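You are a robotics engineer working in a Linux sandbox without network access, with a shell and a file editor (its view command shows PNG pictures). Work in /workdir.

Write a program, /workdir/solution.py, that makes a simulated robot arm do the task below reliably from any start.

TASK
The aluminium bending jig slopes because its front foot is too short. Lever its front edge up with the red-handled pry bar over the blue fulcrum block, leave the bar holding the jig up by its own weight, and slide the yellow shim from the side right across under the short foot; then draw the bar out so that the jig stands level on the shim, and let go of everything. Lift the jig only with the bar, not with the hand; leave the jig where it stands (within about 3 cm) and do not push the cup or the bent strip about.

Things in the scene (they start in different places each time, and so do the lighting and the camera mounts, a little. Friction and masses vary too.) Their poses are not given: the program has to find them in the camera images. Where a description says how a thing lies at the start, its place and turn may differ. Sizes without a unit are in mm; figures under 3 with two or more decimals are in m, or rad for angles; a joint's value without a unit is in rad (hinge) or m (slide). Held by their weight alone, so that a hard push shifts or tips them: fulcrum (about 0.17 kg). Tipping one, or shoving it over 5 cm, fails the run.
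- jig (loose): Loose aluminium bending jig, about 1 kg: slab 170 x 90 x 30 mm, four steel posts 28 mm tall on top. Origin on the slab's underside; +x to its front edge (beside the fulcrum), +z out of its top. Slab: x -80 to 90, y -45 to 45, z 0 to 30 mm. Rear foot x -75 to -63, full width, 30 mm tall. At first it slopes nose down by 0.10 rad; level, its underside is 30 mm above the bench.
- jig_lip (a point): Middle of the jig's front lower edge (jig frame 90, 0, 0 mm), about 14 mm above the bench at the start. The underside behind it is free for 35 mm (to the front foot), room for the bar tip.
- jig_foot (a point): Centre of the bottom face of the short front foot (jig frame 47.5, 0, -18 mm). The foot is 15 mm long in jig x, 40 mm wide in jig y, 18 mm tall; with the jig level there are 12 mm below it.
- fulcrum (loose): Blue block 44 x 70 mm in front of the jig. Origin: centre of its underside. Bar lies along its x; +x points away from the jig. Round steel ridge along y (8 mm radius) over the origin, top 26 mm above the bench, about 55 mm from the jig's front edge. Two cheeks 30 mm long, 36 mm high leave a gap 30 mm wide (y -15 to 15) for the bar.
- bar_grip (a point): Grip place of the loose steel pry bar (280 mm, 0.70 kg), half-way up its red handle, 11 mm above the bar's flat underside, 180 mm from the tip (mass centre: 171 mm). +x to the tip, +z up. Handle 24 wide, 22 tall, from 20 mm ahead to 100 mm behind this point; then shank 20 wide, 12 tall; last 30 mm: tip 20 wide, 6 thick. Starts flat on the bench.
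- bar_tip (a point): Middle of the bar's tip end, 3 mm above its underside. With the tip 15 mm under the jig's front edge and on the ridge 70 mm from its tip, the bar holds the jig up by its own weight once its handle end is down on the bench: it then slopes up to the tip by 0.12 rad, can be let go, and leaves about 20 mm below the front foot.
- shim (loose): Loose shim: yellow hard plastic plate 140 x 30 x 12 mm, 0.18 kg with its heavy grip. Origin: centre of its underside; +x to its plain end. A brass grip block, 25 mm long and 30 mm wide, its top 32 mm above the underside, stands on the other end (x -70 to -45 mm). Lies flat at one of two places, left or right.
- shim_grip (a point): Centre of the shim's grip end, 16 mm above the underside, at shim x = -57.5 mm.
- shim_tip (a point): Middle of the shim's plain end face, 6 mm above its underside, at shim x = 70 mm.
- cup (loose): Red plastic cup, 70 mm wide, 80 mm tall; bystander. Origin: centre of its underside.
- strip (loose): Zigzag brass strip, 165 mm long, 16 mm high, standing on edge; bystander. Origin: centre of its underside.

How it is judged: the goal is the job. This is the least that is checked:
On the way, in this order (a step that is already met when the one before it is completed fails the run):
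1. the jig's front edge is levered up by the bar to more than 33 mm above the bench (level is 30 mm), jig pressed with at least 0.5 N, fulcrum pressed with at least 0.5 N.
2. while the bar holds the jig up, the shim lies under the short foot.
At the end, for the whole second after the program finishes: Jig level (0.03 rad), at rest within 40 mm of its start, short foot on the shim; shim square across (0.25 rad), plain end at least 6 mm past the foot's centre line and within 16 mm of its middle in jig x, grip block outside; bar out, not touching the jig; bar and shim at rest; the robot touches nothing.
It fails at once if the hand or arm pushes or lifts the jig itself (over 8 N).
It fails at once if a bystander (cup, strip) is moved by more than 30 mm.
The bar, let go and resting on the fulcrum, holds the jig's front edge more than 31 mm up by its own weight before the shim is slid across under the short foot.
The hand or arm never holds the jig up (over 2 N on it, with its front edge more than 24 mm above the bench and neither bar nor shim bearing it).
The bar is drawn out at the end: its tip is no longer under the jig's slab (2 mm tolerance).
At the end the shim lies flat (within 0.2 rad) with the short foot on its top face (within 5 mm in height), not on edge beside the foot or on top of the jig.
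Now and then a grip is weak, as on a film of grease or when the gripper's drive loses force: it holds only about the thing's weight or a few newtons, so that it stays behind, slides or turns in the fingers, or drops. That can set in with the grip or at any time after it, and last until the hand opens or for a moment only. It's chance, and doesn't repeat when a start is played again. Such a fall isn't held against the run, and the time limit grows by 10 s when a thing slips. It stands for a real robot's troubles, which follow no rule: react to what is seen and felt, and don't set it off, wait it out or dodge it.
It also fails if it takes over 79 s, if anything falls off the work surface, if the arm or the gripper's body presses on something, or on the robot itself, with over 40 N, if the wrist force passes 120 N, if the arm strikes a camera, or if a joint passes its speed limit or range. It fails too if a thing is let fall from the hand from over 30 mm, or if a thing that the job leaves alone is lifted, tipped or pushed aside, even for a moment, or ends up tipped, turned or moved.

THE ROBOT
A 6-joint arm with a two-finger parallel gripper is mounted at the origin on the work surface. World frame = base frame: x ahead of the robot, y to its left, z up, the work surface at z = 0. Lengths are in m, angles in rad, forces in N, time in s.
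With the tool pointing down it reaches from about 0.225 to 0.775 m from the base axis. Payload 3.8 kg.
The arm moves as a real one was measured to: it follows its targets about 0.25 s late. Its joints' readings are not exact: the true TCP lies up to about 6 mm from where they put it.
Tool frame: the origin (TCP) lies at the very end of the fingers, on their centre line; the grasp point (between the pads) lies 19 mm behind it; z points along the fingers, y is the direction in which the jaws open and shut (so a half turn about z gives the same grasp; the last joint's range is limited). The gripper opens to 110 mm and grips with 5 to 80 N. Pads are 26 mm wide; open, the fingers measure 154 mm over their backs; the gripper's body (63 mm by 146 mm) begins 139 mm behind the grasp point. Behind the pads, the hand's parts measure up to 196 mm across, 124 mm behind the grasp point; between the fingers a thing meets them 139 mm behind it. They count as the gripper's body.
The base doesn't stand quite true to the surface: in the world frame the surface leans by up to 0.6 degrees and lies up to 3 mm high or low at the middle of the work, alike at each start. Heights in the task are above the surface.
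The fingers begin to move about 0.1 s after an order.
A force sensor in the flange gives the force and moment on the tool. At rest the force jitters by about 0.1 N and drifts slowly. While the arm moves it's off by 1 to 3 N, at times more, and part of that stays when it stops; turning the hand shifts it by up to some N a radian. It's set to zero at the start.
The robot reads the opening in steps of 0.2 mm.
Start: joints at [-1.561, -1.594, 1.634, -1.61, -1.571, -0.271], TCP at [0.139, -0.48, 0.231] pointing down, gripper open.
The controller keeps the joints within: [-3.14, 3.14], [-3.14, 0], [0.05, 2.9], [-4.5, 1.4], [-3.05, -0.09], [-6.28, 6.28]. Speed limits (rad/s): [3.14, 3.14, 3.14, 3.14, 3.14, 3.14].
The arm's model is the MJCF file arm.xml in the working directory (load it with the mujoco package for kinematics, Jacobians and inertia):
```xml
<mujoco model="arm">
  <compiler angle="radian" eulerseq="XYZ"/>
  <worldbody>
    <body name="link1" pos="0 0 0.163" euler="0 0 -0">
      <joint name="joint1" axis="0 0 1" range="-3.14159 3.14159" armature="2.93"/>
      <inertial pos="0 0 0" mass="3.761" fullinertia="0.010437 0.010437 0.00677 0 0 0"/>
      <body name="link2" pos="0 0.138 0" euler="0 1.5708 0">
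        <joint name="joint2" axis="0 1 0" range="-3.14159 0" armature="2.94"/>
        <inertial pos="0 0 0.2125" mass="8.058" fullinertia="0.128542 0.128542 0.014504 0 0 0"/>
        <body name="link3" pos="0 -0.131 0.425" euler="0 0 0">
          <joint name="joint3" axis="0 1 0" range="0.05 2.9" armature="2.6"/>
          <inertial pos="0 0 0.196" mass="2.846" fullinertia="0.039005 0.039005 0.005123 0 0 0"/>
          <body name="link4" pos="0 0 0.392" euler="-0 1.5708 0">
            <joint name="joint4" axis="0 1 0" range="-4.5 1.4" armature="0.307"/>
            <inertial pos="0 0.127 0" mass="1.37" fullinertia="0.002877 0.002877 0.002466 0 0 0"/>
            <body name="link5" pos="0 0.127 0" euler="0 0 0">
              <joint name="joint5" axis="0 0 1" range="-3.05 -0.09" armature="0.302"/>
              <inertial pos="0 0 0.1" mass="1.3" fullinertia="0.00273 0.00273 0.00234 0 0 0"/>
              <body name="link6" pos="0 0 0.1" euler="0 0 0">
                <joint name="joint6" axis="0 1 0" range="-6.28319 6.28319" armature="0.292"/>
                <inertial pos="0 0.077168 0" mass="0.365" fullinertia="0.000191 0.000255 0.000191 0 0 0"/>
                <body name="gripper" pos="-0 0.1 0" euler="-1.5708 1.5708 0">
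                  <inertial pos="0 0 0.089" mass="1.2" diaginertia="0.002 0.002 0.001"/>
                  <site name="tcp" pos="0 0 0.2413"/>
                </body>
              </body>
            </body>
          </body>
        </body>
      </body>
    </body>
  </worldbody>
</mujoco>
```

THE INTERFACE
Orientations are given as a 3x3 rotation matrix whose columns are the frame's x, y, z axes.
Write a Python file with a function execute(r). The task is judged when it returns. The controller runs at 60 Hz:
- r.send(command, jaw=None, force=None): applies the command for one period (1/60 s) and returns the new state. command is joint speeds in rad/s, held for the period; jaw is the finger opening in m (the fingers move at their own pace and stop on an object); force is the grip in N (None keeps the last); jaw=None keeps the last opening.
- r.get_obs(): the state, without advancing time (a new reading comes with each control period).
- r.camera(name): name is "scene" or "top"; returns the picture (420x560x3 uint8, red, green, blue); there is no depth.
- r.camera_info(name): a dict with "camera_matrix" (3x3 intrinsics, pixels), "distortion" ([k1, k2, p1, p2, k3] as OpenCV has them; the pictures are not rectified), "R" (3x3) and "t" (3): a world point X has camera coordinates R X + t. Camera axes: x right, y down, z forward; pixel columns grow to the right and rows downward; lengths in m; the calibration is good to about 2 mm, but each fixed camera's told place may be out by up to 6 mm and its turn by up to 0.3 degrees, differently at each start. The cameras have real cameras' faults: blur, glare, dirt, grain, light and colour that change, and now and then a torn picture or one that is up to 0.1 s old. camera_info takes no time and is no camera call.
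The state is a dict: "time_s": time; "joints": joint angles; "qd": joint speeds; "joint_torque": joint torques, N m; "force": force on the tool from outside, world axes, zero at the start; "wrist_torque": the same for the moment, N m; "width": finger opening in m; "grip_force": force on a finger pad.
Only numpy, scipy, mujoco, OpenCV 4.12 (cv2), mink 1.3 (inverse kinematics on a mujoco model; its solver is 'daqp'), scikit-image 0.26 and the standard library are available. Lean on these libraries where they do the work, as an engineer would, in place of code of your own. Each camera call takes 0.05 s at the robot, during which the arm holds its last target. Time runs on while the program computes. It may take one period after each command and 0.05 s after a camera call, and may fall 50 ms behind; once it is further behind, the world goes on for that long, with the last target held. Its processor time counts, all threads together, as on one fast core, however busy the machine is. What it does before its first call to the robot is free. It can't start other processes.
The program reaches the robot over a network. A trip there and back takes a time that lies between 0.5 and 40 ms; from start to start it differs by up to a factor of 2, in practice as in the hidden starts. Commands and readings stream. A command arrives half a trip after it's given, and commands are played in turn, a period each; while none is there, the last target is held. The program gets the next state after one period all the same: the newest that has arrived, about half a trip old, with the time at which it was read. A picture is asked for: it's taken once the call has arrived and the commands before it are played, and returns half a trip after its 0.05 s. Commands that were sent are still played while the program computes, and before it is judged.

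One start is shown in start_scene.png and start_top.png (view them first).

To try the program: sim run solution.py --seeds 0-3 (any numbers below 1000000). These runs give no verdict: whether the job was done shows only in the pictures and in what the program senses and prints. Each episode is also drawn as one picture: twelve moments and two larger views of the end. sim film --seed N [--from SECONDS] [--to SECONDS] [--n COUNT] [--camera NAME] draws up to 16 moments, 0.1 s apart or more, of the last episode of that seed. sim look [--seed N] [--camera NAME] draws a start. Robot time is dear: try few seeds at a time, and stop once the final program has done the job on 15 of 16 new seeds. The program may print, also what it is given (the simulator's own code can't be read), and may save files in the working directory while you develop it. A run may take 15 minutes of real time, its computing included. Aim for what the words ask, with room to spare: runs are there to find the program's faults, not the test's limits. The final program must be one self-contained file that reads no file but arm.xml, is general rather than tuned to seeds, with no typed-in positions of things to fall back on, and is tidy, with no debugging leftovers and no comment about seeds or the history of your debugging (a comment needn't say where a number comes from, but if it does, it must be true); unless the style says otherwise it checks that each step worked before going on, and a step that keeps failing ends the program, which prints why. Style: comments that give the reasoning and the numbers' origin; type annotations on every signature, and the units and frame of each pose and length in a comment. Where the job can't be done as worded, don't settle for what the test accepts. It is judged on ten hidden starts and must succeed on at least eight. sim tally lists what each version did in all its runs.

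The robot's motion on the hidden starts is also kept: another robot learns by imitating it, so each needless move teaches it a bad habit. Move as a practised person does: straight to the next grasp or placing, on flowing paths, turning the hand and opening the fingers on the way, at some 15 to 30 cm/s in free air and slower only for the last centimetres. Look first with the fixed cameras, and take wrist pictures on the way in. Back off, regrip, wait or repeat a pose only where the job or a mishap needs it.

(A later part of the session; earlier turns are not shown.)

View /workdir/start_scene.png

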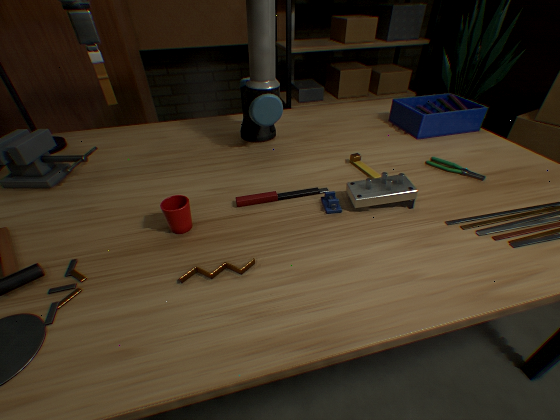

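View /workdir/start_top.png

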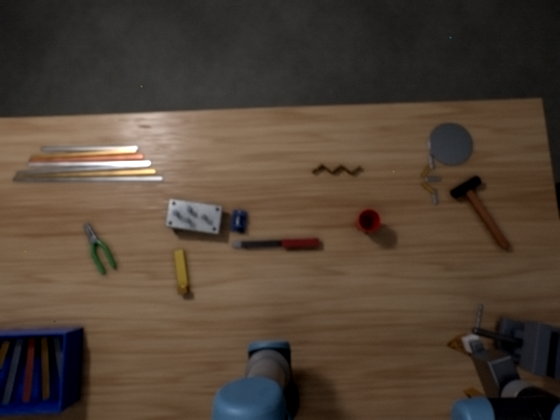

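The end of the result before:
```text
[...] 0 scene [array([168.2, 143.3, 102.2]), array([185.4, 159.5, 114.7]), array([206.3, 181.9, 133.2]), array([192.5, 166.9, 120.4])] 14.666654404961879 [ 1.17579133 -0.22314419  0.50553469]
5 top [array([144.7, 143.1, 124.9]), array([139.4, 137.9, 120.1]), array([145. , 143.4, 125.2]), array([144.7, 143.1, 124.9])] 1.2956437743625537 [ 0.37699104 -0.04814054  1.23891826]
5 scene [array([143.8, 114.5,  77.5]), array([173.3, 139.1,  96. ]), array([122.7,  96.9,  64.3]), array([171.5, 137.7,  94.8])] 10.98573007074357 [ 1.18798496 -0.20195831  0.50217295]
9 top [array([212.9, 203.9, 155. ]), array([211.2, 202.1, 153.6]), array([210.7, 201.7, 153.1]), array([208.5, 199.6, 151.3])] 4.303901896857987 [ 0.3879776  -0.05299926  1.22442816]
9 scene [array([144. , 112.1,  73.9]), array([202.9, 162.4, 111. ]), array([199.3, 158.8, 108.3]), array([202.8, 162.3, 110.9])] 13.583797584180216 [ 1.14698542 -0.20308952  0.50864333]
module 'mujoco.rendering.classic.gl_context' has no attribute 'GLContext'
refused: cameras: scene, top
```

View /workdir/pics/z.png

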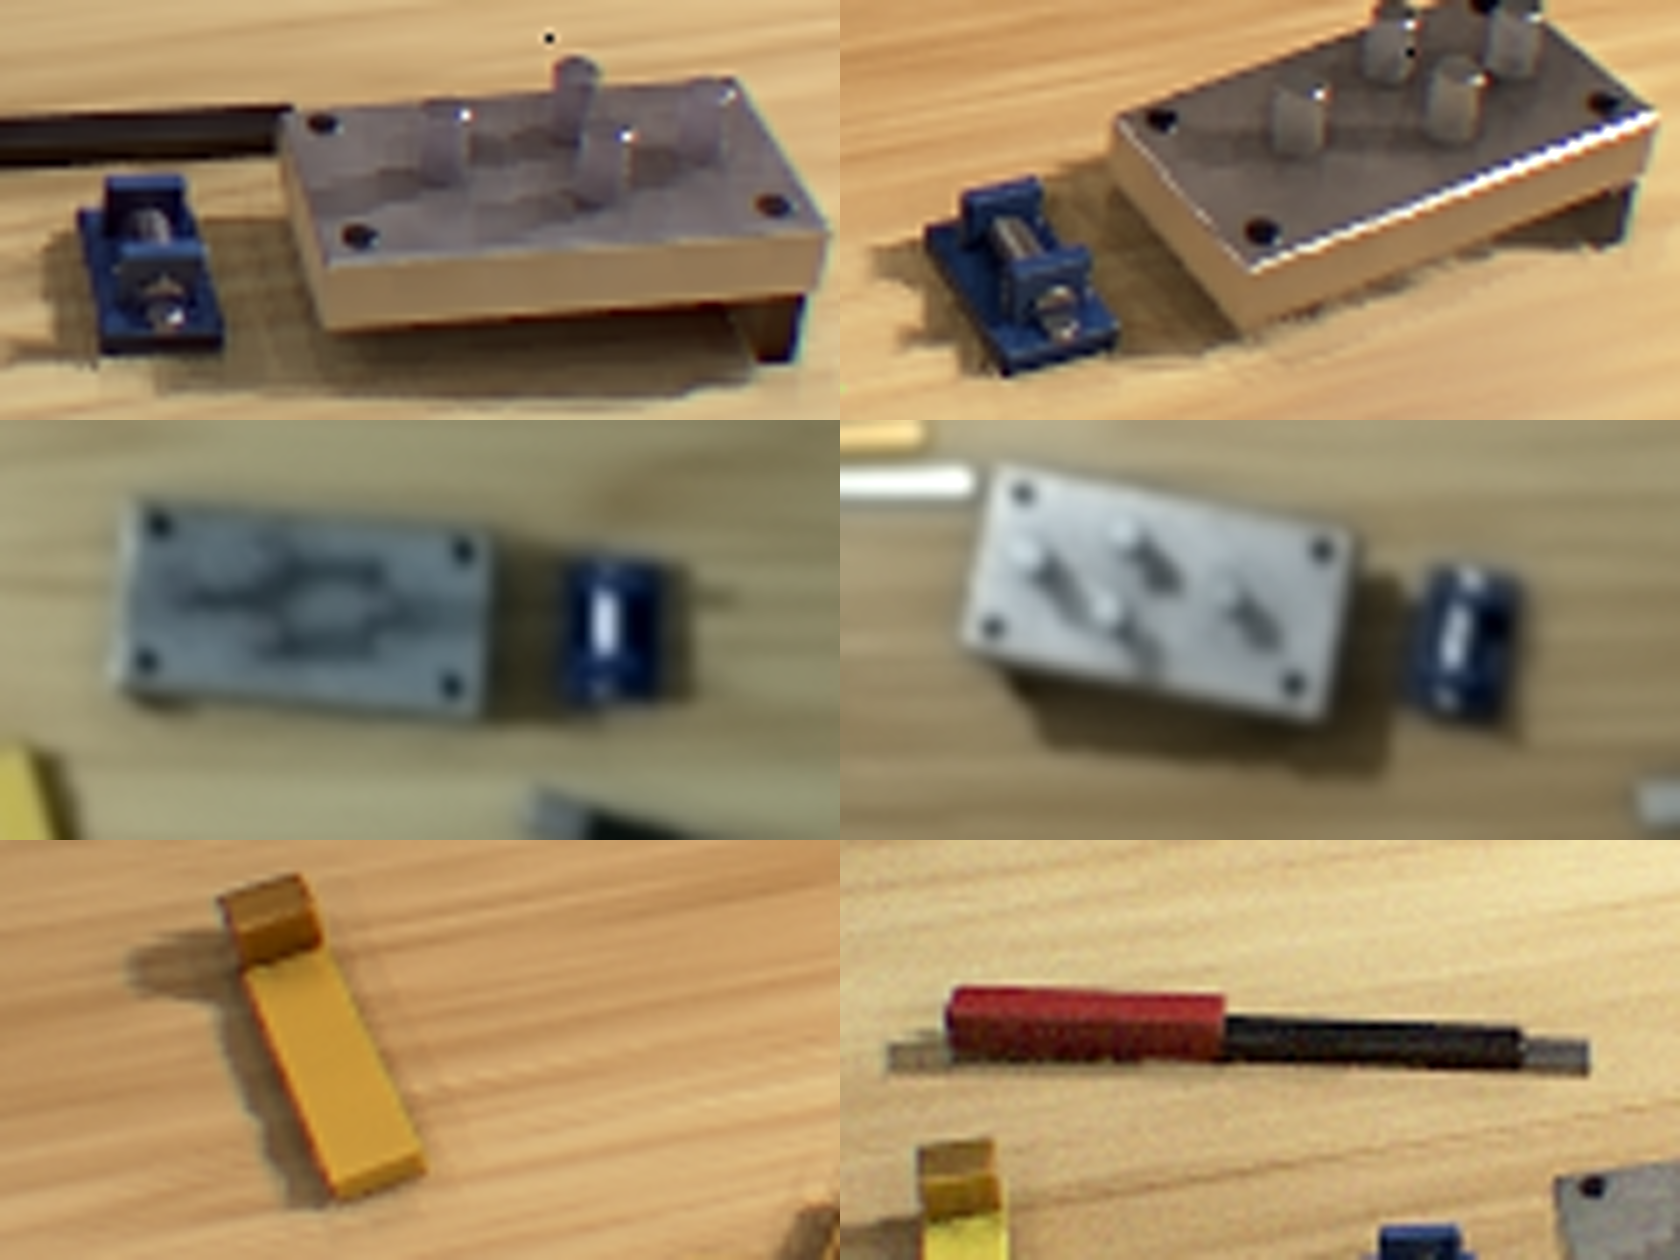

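```bash
cd /workdir; cat > dev/vis.py <<'E'
from __future__ import annotations
import math
from dataclasses import dataclass
from typing import Any, Callable, Sequence
import cv2
import numpy as np
from scipy.spatial.transform import Rotation
cv2.setNumThreads(1)
Array = np.ndarray

def pose(x=0.0, y=0.0, z=0.0, yaw=0.0, pitch=0.0, roll=0.0):
    cy, sy, cp, sp, cr, sr = math.cos(yaw), math.sin(yaw), math.cos(pitch), math.sin(pitch), math.cos(roll), math.sin(roll)
    return np.array([[cy*cp, cy*sp*sr-sy*cr, cy*sp*cr+sy*sr, x],[sy*cp, sy*sp*sr+cy*cr, sy*sp*cr-cy*sr, y],[-sp, cp*sr, cp*cr, z],[0,0,0,1.]])
def carry(T, p): return np.asarray(p) @ T[:3,:3].T + T[:3,3]
def yaw_of(T): return math.atan2(T[1,0],T[0,0])
def pitch_of(T): return -math.asin(T[2,0])

class Shape:
    def __init__(self):
        self.faces=[]  # (corner slice, normal, colour, solid)
        self.corners=np.zeros((0,3)); self.solids=[]; self.colours=1
    def prism(self, outline, rise, layer=0, one_colour=None):
        a=np.array(outline,float)/1e3; b=a+np.array(rise)/1e3
        centre=(a.mean(0)+b.mean(0))/2
        polys=[b,a]+[np.array([a[i-1],a[i],b[i],b[i-1]]) for i in range(len(a))]
        faces=[]
        for p in polys:
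            n=np.cross(p[1]-p[0],p[2]-p[1]); n*=np.sign(n@(p.mean(0)-centre))/np.linalg.norm(n)
            k=len(self.corners); self.corners=np.vstack([self.corners,p])
            if one_colour is None: c=self.colours; self.colours+=1
            else: c=one_colour
            faces.append((slice(k,k+len(p)),n,n@p[0],c))
        self.solids.append((layer,centre,faces))
        return self
    def box(self,x,y,z,layer=0):
        return self.prism([(x[0],y[0],z[0]),(x[1],y[0],z[0]),(x[1],y[1],z[0]),(x[0],y[1],z[0])],(0,0,z[1]-z[0]),layer)
    def pegs(self,places,radius,z,layer):
        c=self.colours; self.colours+=1
        for x,y in places:
            self.prism([(x+radius*math.cos(a),y+radius*math.sin(a),z[0]) for a in np.arange(8)*math.pi/4],(0,0,z[1]-z[0]),layer,c)
        return self

def make_jig(hx=(78,-68),hy=33,hr=5.2,posts=((42,0),(0,22),(-10,-22),(-52,-10))):
    return (Shape().box((-80,90),(-45,45),(0,30),1).box((-75,-63),(-45,45),(-30,0),0)
     .pegs([(x,y) for x in hx for y in(-hy,hy)],hr,(30,30.1),2).pegs(posts,8,(30,58),3))
JIG=make_jig()
def make_ful(base=10,th=8,rl=28):
    return (Shape().box((-22,22),(-35,35),(0,base)).box((-15,15),(15,15+th),(base,36),1).box((-15,15),(-15-th,-15),(base,36),1)
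    .prism([(8*math.cos(a),-15,18+8*math.sin(a)) for a in (np.arange(8)+.5)*math.pi/4],(0,30,0),1)
    .prism([(8*math.cos(a),15+th,18+8*math.sin(a)) for a in (np.arange(6))*math.pi/3],(0,rl-15-th,0),1)
    .prism([(8*math.cos(a),-rl,18+8*math.sin(a)) for a in (np.arange(6))*math.pi/3],(0,rl-15-th,0),1))
FULCRUM=make_ful()
BAR=Shape().box((-100,20),(-12,12),(0,22)).box((20,150),(-10,10),(0,12)).box((150,180),(-10,10),(0,6))
SHIM=Shape().box((-70,70),(-15,15),(0,12)).box((-70,-45),(-15,15),(12,32),1)

class Camera:
    def __init__(self,info,blur):
        self.K=np.array(info['camera_matrix']); self.dist=np.array(info['distortion'])
        self.R=np.array(info['R']); self.centre=-self.R.T@np.array(info['t']); self.blur=blur
    def project(self,p):
        c=(p-self.centre)@self.R.T
        u=c[...,:2]/c[...,2:]; r2=(u*u).sum(-1,keepdims=True)
        return u*(1+r2*(self.dist[0]+r2*(self.dist[1]+r2*self.dist[4])))*self.K.diagonal()[:2]+self.K[:2,2]

SS=4
class Window:
    def __init__(self,cam,img,shape,T,margin=9):
        self.cam,self.shape=cam,shape
        uv=cam.project(carry(T,shape.corners))
        size=np.array(img.shape[1::-1])
        self.lo=np.clip(np.floor(uv.min(0))-margin,0,size-8).astype(int); hi=np.clip(np.ceil(uv.max(0))+margin,self.lo+8,size).astype(int)
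        self.img=img[self.lo[1]:hi[1],self.lo[0]:hi[0]].astype(np.float32)
        self.h,self.w=self.img.shape[:2]
        self.index=(np.arange(self.h*self.w).reshape(self.h,self.w)*shape.colours).repeat(SS,0).repeat(SS,1)
        self.usable=np.ones((self.h,self.w),np.float32)
        self.wood=np.median(self.img.reshape(-1,3),0)
    def labels(self,T):
        eye=(self.cam.centre-T[:3,3])@T[:3,:3]
        uv=np.round(((self.cam.project(carry(T,self.shape.corners))-self.lo+.5)*SS-.5)*16).astype(np.int32)
        lab=np.zeros((self.h*SS,self.w*SS),np.uint8)
        for _,_,faces in sorted(self.shape.solids,key=lambda s:(s[0],-math.dist(s[1],eye))):
            for corners,n,d,c in faces:
                if n@eye>d: cv2.fillConvexPoly(lab,uv[corners],c,cv2.LINE_8,4)
        return lab
    def soften(self,a): return cv2.GaussianBlur(a,(0,0),self.cam.blur)
    def cover(self,T):
        n=self.shape.colours
        c=np.bincount((self.index+self.labels(T)).ravel(),minlength=self.h*self.w*n).astype(np.float32)/SS**2
        return self.soften(c.reshape(self.h,self.w,n))
    def paint(self,T,palette):
        lab=cv2.cvtColor(self.labels(T),cv2.COLOR_GRAY2BGRA) if False else self.labels(T)
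        lut=np.zeros((256,1,4),np.uint8); lut[:len(palette),0]=palette
        big=cv2.LUT(cv2.merge([lab]*4),lut)
        return self.soften(cv2.resize(big,(self.w,self.h),interpolation=cv2.INTER_AREA).astype(np.float32))
    def linearise(self,T,moves,lum=0.5):
        cover=self.cover(T); bare=cover[...,0]
        clear=((bare>0.96)*self.usable).astype(np.float32)
        back=0; tot=0
        for s,k in((1.3,1.),(4.,0.02)):
            back=back+k*cv2.GaussianBlur(self.img*clear[...,None],(0,0),s); tot=tot+k*cv2.GaussianBlur(clear,(0,0),s)
        back=(back+1e-6*self.wood)/(tot[...,None]+1e-6)
        on=(bare<0.985)&(self.usable>0)
        A=cover[on][:,1:]; back=back[on]; y=self.img[on]-bare[on][:,None]*back
        w=self.wood/np.linalg.norm(self.wood); M=(np.eye(3)-(1-lum)*np.outer(w,w)).astype(np.float32)
        weight=np.ones(len(y),np.float32); mean=y.sum(0)/max(A.sum(),1)
        for _ in range(2):
            Aw=A*weight[:,None]
            col=np.clip(np.linalg.solve(Aw.T@A+0.05*np.eye(A.shape[1]),Aw.T@y+0.05*mean),0,255)
            res=(y-A@col)@M; e2=(res**2).sum(1); s2=np.median(e2)+4.
            weight=1/(1+e2/(4*s2))
        palette=np.zeros((self.shape.colours,4),np.uint8); palette[1:,:3]=np.round(col); palette[0,3]=255
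        J=[]
        for plus,minus in moves:
            d=(self.paint(plus,palette)-self.paint(minus,palette))[on]/2
            J.append((d[:,:3]+d[:,3:]/255*back)@M)
        J=np.array(J).reshape(len(moves),-1); wt=weight.repeat(3)/s2
        self.col=col; self.s=math.sqrt(s2); self.model=self.img.copy(); self.model[on]=A@col+bare[on][:,None]*back
        return (J*wt)@J.T,(J*wt)@res.ravel()

STEP=np.array([.0015,.0015,.0015,0,0,0])
def fit(shape,T,views,free=(0,1,3),iters=10,lum=0.5):
    wins=[Window(c,i,shape,T) for c,i in views]
    reach=np.abs(shape.corners).max(); step=np.array([.0012]*3+[.0018/reach]*3)
    p=np.array([*T[:3,3],yaw_of(T),pitch_of(T),0.]); free=list(free)
    for it in range(iters):
        moves=[(pose(*(p+step*np.eye(6)[k])),pose(*(p-step*np.eye(6)[k]))) for k in free]
        H=np.eye(len(free))*.02; g=0
        for w in wins:
            h,b=w.linearise(pose(*p),moves,lum); H=H+h; g=g+b
        d=np.clip(1.5*np.linalg.solve(H,g),-3,3); p[free]+=d*step[free]
        if np.abs(d).max()<.08: break
    return pose(*p),wins,it,H

CELL=0.004
GX,GY=np.meshgrid(np.arange(.16,.86,CELL),np.arange(-.52,.52,CELL),indexing='ij')
def plan_view(cam,img,z):
    uv=cam.project(np.dstack([GX,GY,GX*0+z])).astype(np.float32)
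    return cv2.remap(img,uv,None,cv2.INTER_LINEAR,borderMode=cv2.BORDER_REPLICATE)
def tints(img):
    small=cv2.resize(img,None,fx=.25,fy=.25,interpolation=cv2.INTER_AREA)
    wood=cv2.resize(cv2.medianBlur(small,17),img.shape[1::-1]).astype(np.float32)
    rel=np.log((img+.12*wood+2)/(1.12*wood+2))
    r,g,b=cv2.split(rel)
    return dict(red=np.clip((r-g)/.5,0,1),blue=np.clip((b-r)/.8,0,1),yellow=np.clip(((r+g)/2-b)/.35,0,1)*np.clip(1+(g+.1)/.4,0,1),
        grey=np.clip((b-r)/.2,0,1),dark=np.clip(-(r+g)/2/.8,0,1),rel=rel)
def stencil(yaw,boxes,size):
    a=(np.arange(2*size+1)-size)*CELL*1e3; X,Y=np.meshgrid(a,a,indexing='ij')
    u=X*math.cos(yaw)+Y*math.sin(yaw); v=Y*math.cos(yaw)-X*math.sin(yaw)
    return [np.clip((np.minimum(np.minimum(u-x0,x1-u),hw-abs(v)))/(CELL*1e3)+.5,0,1).astype(np.float32) for x0,x1,hw in boxes]
def search(tint,x0,x1,hw,rim=12,n=18,where=None):
    best=(-9,)
    size=int(math.hypot(max(-x0,x1)+rim,hw+rim)/CELL/1e3)+1
    for yaw in np.arange(n)*math.pi/n:
        a,b=stencil(yaw,[(x0,x1,hw),(x0-rim,x1+rim,hw+rim)],size); b=b-a
        s=cv2.filter2D(tint,-1,a/a.sum()-b/b.sum())
        if where is not None: s=s*where
        k=np.unravel_index(s.argmax(),s.shape)
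        if s[k]>best[0]: best=(float(s[k]),GX[k],GY[k],yaw)
    return best
E
cat > dev/t1.py <<'E'
import sys;sys.path.insert(0,'dev')
from vis import *
import pickle,time
ims=[]
for s in range(16):
    d=pickle.load(open(f'data/s{s}.pkl','rb'))
    cam=Camera(d['info']['top'],1.1); img=np.median(d['top'][:3],0).astype(np.uint8)
    t0=time.process_time()
    pv=plan_view(cam,img,.02); t=tints(pv)
    res=[search(t['red'],-60,60,12),search(t['blue'],-22,22,35,n=9),search(t['yellow'],-70,70,15),search(t['grey'],-85,85,45)]
    print(s,[np.round(r,2).tolist() for r in res],round(time.process_time()-t0,2))
    o=(np.dstack([t['red'],t['yellow'],t['grey']])*255).astype(np.uint8)
    for r in res: cv2.circle(o,(int((r[2]+.52)/CELL),int((r[1]-.16)/CELL)),2,(255,255,255),-1)
    ims.append(np.hstack([pv,o])[::-1,::-1])
cv2.imwrite('pics/z.png',np.vstack([np.hstack(ims[i*3:i*3+3]) for i in range(5)])[...,::-1])
E
python dev/t1.py
```

View /workdir/pics/z.png

```text
0 [[0.67, 0.43, -0.16, 1.22], [0.73, 0.65, -0.08, 1.4], [0.56, 0.6, -0.23, 0.0], [0.51, 0.67, -0.02, 1.22]] 0.29
1 [[0.63, 0.56, -0.12, 1.4], [0.54, 0.7, -0.05, 1.75], [0.56, 0.49, 0.28, 2.79], [0.51, 0.69, 0.09, 1.57]] 0.29
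2 [[0.62, 0.51, -0.01, 1.57], [0.64, 0.65, 0.05, 1.4], [0.52, 0.49, -0.32, 0.0], [0.51, 0.68, 0.18, 1.4]] 0.3
3 [[0.68, 0.5, -0.16, 1.22], [0.67, 0.65, 0.01, 1.4], [0.63, 0.53, 0.28, 0.35], [0.55, 0.66, 0.14, 1.57]] 0.29
4 [[0.58, 0.57, -0.08, 1.4], [0.73, 0.67, 0.02, 1.4], [0.62, 0.43, 0.23, 2.79], [0.62, 0.7, 0.15, 1.4]] 0.29
5 [[0.65, 0.47, -0.19, 1.22], [0.64, 0.63, -0.06, 1.4], [0.56, 0.54, -0.35, 0.35], [0.5, 0.16, 0.02, 1.57]] 0.28
6 [[0.61, 0.43, -0.04, 1.75], [0.67, 0.58, 0.06, 1.4], [0.51, 0.43, -0.36, 0.0], [0.59, 0.6, 0.19, 1.4]] 0.28
7 [[0.59, 0.46, -0.11, 1.22], [0.68, 0.57, -0.02, 1.4], [0.59, 0.52, 0.38, 2.97], [0.53, 0.6, 0.12, 1.4]] 0.24
8 [[0.56, 0.42, -0.08, 1.4], [0.64, 0.59, 0.0, 1.75], [0.61, 0.46, 0.32, 0.17], [0.61, 0.59, 0.14, 1.57]] 0.22
9 [[0.64, 0.43, -0.04, 1.22], [0.54, 0.68, 0.04, 1.75], [0.56, 0.6, -0.26, 0.17], [0.53, 0.16, 0.02, 1.57]] 0.19
10 [[0.61, 0.48, -0.15, 1.22], [0.69, 0.64, -0.05, 1.4], [0.52, 0.46, 0.37, 0.0], [0.48, 0.67, 0.08, 1.4]] 0.18
11 [[0.54, 0.54, -0.16, 1.22], [0.32, 0.55, 0.1, 1.4], [0.48, 0.42, 0.28, 0.17], [0.54, 0.58, 0.24, 1.22]] 0.18
12 [[0.51, 0.52, -0.15, 1.22], [0.56, 0.16, -0.01, 0.0], [0.46, 0.57, -0.26, 0.52], [0.57, 0.7, 0.17, 1.4]] 0.18
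13 [[0.54, 0.51, -0.02, 1.92], [0.61, 0.63, 0.13, 1.4], [0.47, 0.46, -0.44, 0.17], [0.54, 0.16, 0.02, 1.57]] 0.18
14 [[0.61, 0.58, -0.04, 1.75], [0.63, 0.7, -0.09, 1.75], [0.56, 0.56, 0.26, 0.0], [0.5, 0.7, -0.04, 1.57]] 0.23
15 [[0.5, 0.55, -0.17, 1.57], [0.6, 0.62, 0.12, 1.4], [0.55, 0.39, 0.38, 0.0], [0.58, 0.65, 0.26, 1.4]] 0.26
```

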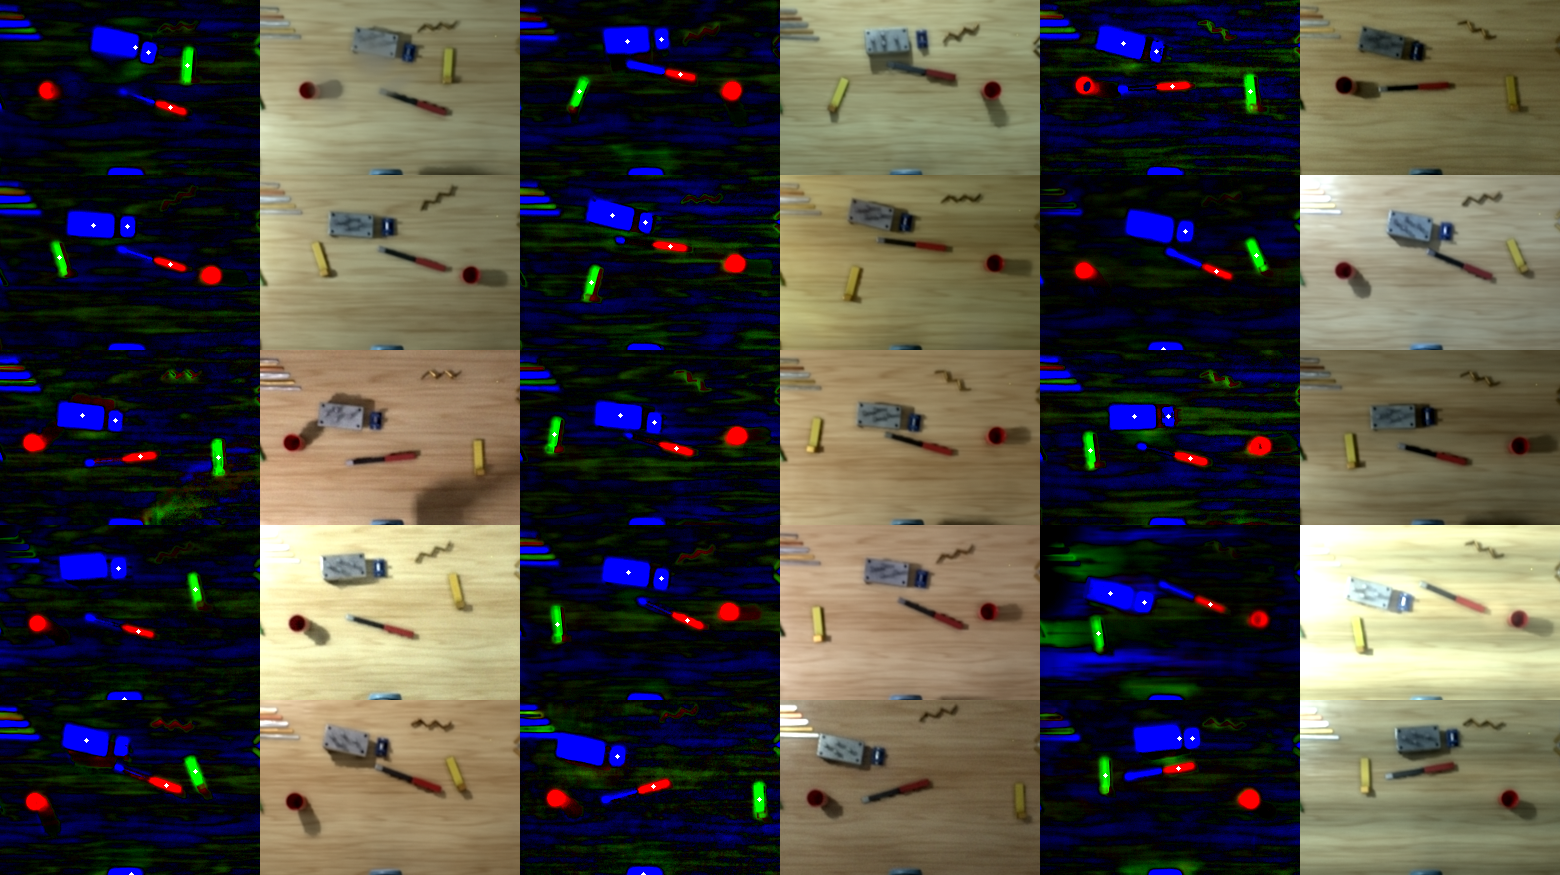

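```bash
cd /workdir; python - <<'E'
s=open('dev/vis.py').read()
s=s[:s.index('CELL=0.004')]+'''
CELL=0.003
GX,GY=np.meshgrid(np.arange(.15,.92,CELL),np.arange(-.62,.62,CELL),indexing='ij')
REACH=(np.hypot(GX,GY)>.26)&(np.hypot(GX,GY)<.80)&(GX>.25)&(abs(GY)<.52)
def plan_view(cam,img,z):
    uv=cam.project(np.dstack([GX[::1],GY,GX*0+z]).astype(np.float32)).astype(np.float32)
    return cv2.remap(img,uv,None,cv2.INTER_LINEAR,borderMode=cv2.BORDER_REPLICATE)
def tints(img):
    small=cv2.resize(img,None,fx=.25,fy=.25,interpolation=cv2.INTER_AREA)
    wood=cv2.resize(cv2.medianBlur(small,21),img.shape[1::-1]).astype(np.float32)
    rel=np.log((cv2.GaussianBlur(img,(0,0),.7)+.12*wood+2)/(1.12*wood+2))
    r,g,b=cv2.split(rel); lum=(r+g+b)/3
    return dict(red=np.clip((r-g)/.6,0,1),blue=np.clip((b-r)/1.,0,1),yellow=np.clip((g-b)/.45,0,1)*np.clip(1+(g+.1)/.4,0,1),
        grey=np.clip((b-r)/.25,0,1),dark=np.clip(-lum/1.,0,1),warm=np.clip((r-g)/.3,-1,1),
        spot=np.clip(cv2.morphologyEx(lum,cv2.MORPH_BLACKHAT,cv2.getStructuringElement(cv2.MORPH_ELLIPSE,(5,5)))/.4,0,1))
def dots(xs,ys): return np.array([(x,y) for x in xs for y in ys],float)/1e3
L=np.linspace
STENCILS=dict(
 bar=(.018,-.04,[('red',1,dots(L(-52,52,8),[0])),('red',-1,np.vstack([dots(L(-45,45,4),[-27,27]),dots([-74,74],[0])])),('dark',.5,dots(L(75,180,5),[0])),('dark',-.5,dots(L(75,180,3),[-25,25]))]),
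 shim=(.012,0,[('yellow',1,dots(L(-38,62,5),[-7,7])),('yellow',-1,np.vstack([dots(L(-38,62,4),[-27,27]),dots([80,90],[0])])),('warm',.4,dots([-62,-55],[-5,5])),('warm',-.4,dots([55,62],[-5,5]))]),
 fulcrum=(.015,0,[('blue',1,dots([-15,15],L(-27,27,4))),('blue',-1,np.vstack([dots([-34,34],[-24,0,24]),dots([-12,12],[-50,50])]))]),
 jig=(.052,0,[('grey',.6,dots(L(-65,65,4),[-28,0,28])),('grey',-.6,np.vstack([dots(L(-65,65,4),[-62,62]),dots([-102,102],[-25,25])])),('spot',1,dots([-73,73],[-33,33]))]),
 cup=(.06,0,[('red',1,dots([-18,0,18],[-18,0,18])),('red',-.5,np.vstack([dots([-60,60],[0]),dots([0],[-60,60])]))]))
def find(name,cam,tint,where=REACH):
    z,origin,terms=STENCILS[name]
    uv=cam.project(np.dstack([GX,GY,GX*0+z])).astype(np.float32)
    maps={k:cv2.remap(tint[k],uv,None,cv2.INTER_LINEAR) for k in {t[0] for t in terms}}
    lead=cv2.blur(maps[terms[0][0]],(17,17) if name=='jig' else (5,5))*where
    cells=np.flatnonzero(lead>=.6*lead.max())
    if len(cells)>2500: cells=cells[np.argsort(-lead.ravel()[cells])[:2500]]
    yaws=np.arange(0,2*math.pi if name in('bar','shim') else math.pi,math.pi/45) if name!='cup' else np.zeros(1)
    score=0
    for k,w,p in terms:
        c,s=np.cos(yaws)[:,None],np.sin(yaws)[:,None]
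        off=(np.round((c*p[:,0]-s*p[:,1])/CELL)*GX.shape[1]+np.round((s*p[:,0]+c*p[:,1])/CELL)).astype(np.int32)
        score=score+w*maps[k].take(off.T[:,:,None]+cells.astype(np.int32),mode='clip').mean(0)
    a,c=np.unravel_index(score.argmax(),score.shape)
    return float(score[a,c]),pose(GX.flat[cells[c]],GY.flat[cells[c]],0,yaws[a])@pose(-origin)
JIG_REST=pose(-.063,0,0,0,.1013)@pose(.063,0,.03)
'''
open('dev/vis.py','w').write(s)
E
cat > dev/t1.py <<'E'
import sys;sys.path.insert(0,'dev')
from vis import *
import pickle,time
np.set_printoptions(suppress=True,linewidth=200)
out={}
for s in range(16):
  d=pickle.load(open(f'data/s{s}.pkl','rb'))
  for cn,bl in(('top',1.1),('scene',.55)):
    cam=Camera(d['info'][cn],bl); img=np.median(d[cn][:3],0).astype(np.uint8)
    t0=time.process_time(); t=tints(img)
    res={n:find(n,cam,t) for n in STENCILS}
    out[s,cn]=res
    print(s,cn[0],' | '.join('%s %.2f %4.0f %4.0f %5.2f'%(n[:3],sc,T[0,3]*1e3,T[1,3]*1e3,yaw_of(T)) for n,(sc,T) in res.items()),round(time.process_time()-t0,2))
pickle.dump(out,open('/tmp/coarse.pkl','wb'))
E
python dev/t1.py
```

```text
0 t bar 1.39  438 -129  1.26 | shi 1.01  594 -233 -0.07 | ful 0.90  648  -77  1.40 | jig 0.99  681   55  1.40 | cup 0.90  492  319  0.00 0.12
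0 s bar 1.08  441 -133  1.19 | shi 1.27  588 -233 -0.07 | ful 0.84  642  -77  1.47 | jig 1.29  666   58  1.54 | cup 1.00  444  340  0.00 0.16
1 t bar 1.23  565  -86  1.40 | shi 0.97  474  286 -0.49 | ful 0.55  705  -50  1.75 | jig 1.00  687   88  1.68 | cup 0.99  489 -317  0.00 0.11
1 s bar 1.24  586  -95  1.33 | shi 1.18  492  274 -0.49 | ful 0.86  717  -59  1.68 | jig 1.14  696   79  1.75 | cup 0.88  468 -329  0.00 0.14
2 t bar 1.45  512   20  1.61 | shi 1.05  483 -326  0.07 | ful 0.62  651   52  1.40 | jig 1.50  681  187  1.33 | cup 0.66  513  334  0.00 0.11
2 s bar 1.21  512   29  1.61 | shi 1.30  477 -326  0.07 | ful 0.39  645   52  1.47 | jig 1.16  666  187  1.47 | cup 0.92  471  343  0.00 0.13
3 t bar 1.48  510 -126  1.26 | shi 0.74  519  280  0.35 | ful 0.87  648    7  1.68 | jig 1.40  654  148  1.47 | cup 1.00  453 -314  0.00 0.11
3 s bar 1.26  525 -120  1.26 | shi 1.20  522  277  0.35 | ful 0.66  654   10  1.61 | jig 1.09  651  151  1.61 | cup 0.88  426 -314  0.00 0.14
4 t bar 1.37  577  -43  1.47 | shi 0.95  426  232 -0.28 | ful 0.77  669   16  1.40 | jig 1.31  693  148  1.33 | cup 0.98  495 -332  0.00 0.11
4 s bar 1.14  580  -53  1.40 | shi 1.29  414  235 -0.28 | ful 0.77  666   16  1.47 | jig 1.22  684  154  1.47 | cup 0.92  627  -95  0.00 0.12
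5 t bar 1.39  486 -157  1.19 | shi 0.88  534 -350  0.35 | ful 0.82  633  -65  1.47 | jig 1.18  648   73  1.40 | cup 0.98  471  328  0.00 0.11
5 s bar 1.24  498 -161  1.12 | shi 1.27  540 -350  0.35 | ful 0.92  636  -68  1.61 | jig 1.27  642   76  1.54 | cup 1.00  438  349  0.00 0.15
6 t bar 1.42  425   -1  1.68 | shi 0.94  420 -356  0.07 | ful 0.72  576   58  1.47 | jig 1.48  588  190  1.47 | cup 0.98  480  367  0.00 0.11
6 s bar 0.86  427  -10  1.54 | shi 1.30  423 -356  0.07 | ful 0.48  582   52  1.47 | jig 1.14  585  190  1.54 | cup 0.86  444  394  0.00 0.13
7 t bar 1.43  475  -68  1.33 | shi 0.87  516  382 -0.07 | ful 0.82  570  -17  1.40 | jig 1.41  591  118  1.47 | cup 0.98  510 -338  0.00 0.12
7 s bar 0.98  490  -68  1.40 | shi 1.15  516  388 -0.21 | ful 0.85  570  -17  1.47 | jig 1.19  585  121  1.61 | cup 0.95  531 -116  0.00 0.12
8 t bar 1.45  433  -50  1.33 | shi 1.03  450  319  0.07 | ful 0.66  591    7  1.75 | jig 1.40  585  139  1.61 | cup 0.98  471 -344  0.00 0.1
8 s bar 1.10  453  -54  1.26 | shi 0.92  465  310  0.14 | ful 0.74  603    7  1.61 | jig 1.14  594  142  1.68 | cup 0.95  507  -95  0.00 0.12
9 t bar 1.43  445    4  1.33 | shi 0.77  600 -263  0.21 | ful 0.60  687   43  1.68 | jig 1.21  687  178  1.68 | cup 0.98  462  355  0.00 0.11
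9 s bar 1.16  447    0  1.26 | shi 1.27  591 -269  0.14 | ful 0.92  678   40  1.68 | jig 1.21  672  178  1.75 | cup 1.00  417  373  0.00 0.14
10 t bar 1.39  492 -118  1.19 | shi 0.89  459  364  0.14 | ful 0.82  645  -47  1.40 | jig 1.27  663   88  1.47 | cup 0.97  507 -308  0.00 0.12
10 s bar 1.14  504 -122  1.12 | shi 1.30  459  370  0.07 | ful 0.82  648  -47  1.47 | jig 1.14  660   91  1.54 | cup 0.88  471 -314  0.00 0.13
11 t bar 1.03  555 -127  1.19 | shi 0.57  414  286  0.00 | ful 0.36  543  100  1.40 | jig 0.86  582  238  1.33 | cup 0.72  477 -347  0.00 0.11
11 s bar 1.31  573 -131  1.12 | shi 1.39  417  274  0.14 | ful 0.86  564   91  1.33 | jig 1.21  582  229  1.47 | cup 0.88  447 -356  0.00 0.12
12 t bar 1.33  531 -108  1.26 | shi 1.08  561 -266  0.35 | ful 0.53  678   31  1.40 | jig 1.23  690  169  1.33 | cup 1.00  453  364  0.00 0.11
12 s bar 1.20  549 -127  1.19 | shi 1.26  573 -269  0.35 | ful 0.43  693   19  1.47 | jig 1.02  693  160  1.47 | cup 1.00  429  373  0.00 0.12
13 t bar 1.40  500   19  1.82 | shi 0.99  453 -440  0.00 | ful 0.73  636  127  1.47 | jig 1.21  657  268  1.40 | cup 0.99  465  358  0.00 0.14
13 s bar 1.15  506   13  1.82 | shi 1.33  447 -446  0.00 | ful 0.72  630  121  1.47 | jig 1.24  645  259  1.54 | cup 1.00  429  370  0.00 0.14
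14 t bar 1.33  578   -2  1.75 | shi 0.66  555  262  0.00 | ful 0.83  705  -92  1.68 | jig 1.31  699   43  1.68 | cup 0.99  462 -308  0.00 0.12
14 s bar 1.34  584   -2  1.75 | shi 1.33  552  259  0.07 | ful 0.91  705  -95  1.68 | jig 1.38  690   43  1.75 | cup 0.88  420 -314  0.00 0.12
15 t bar 1.34  551 -136  1.61 | shi 1.05  387  385  0.14 | ful 0.66  630  124  1.40 | jig 1.19  648  259  1.33 | cup 0.99  480 -311  0.00 0.1
15 s bar 1.22  566 -145  1.61 | shi 1.20  393  382  0.21 | ful 0.66  636  118  1.47 | jig 1.11  645  256  1.47 | cup 0.97  621 -182  0.00 0.15
```

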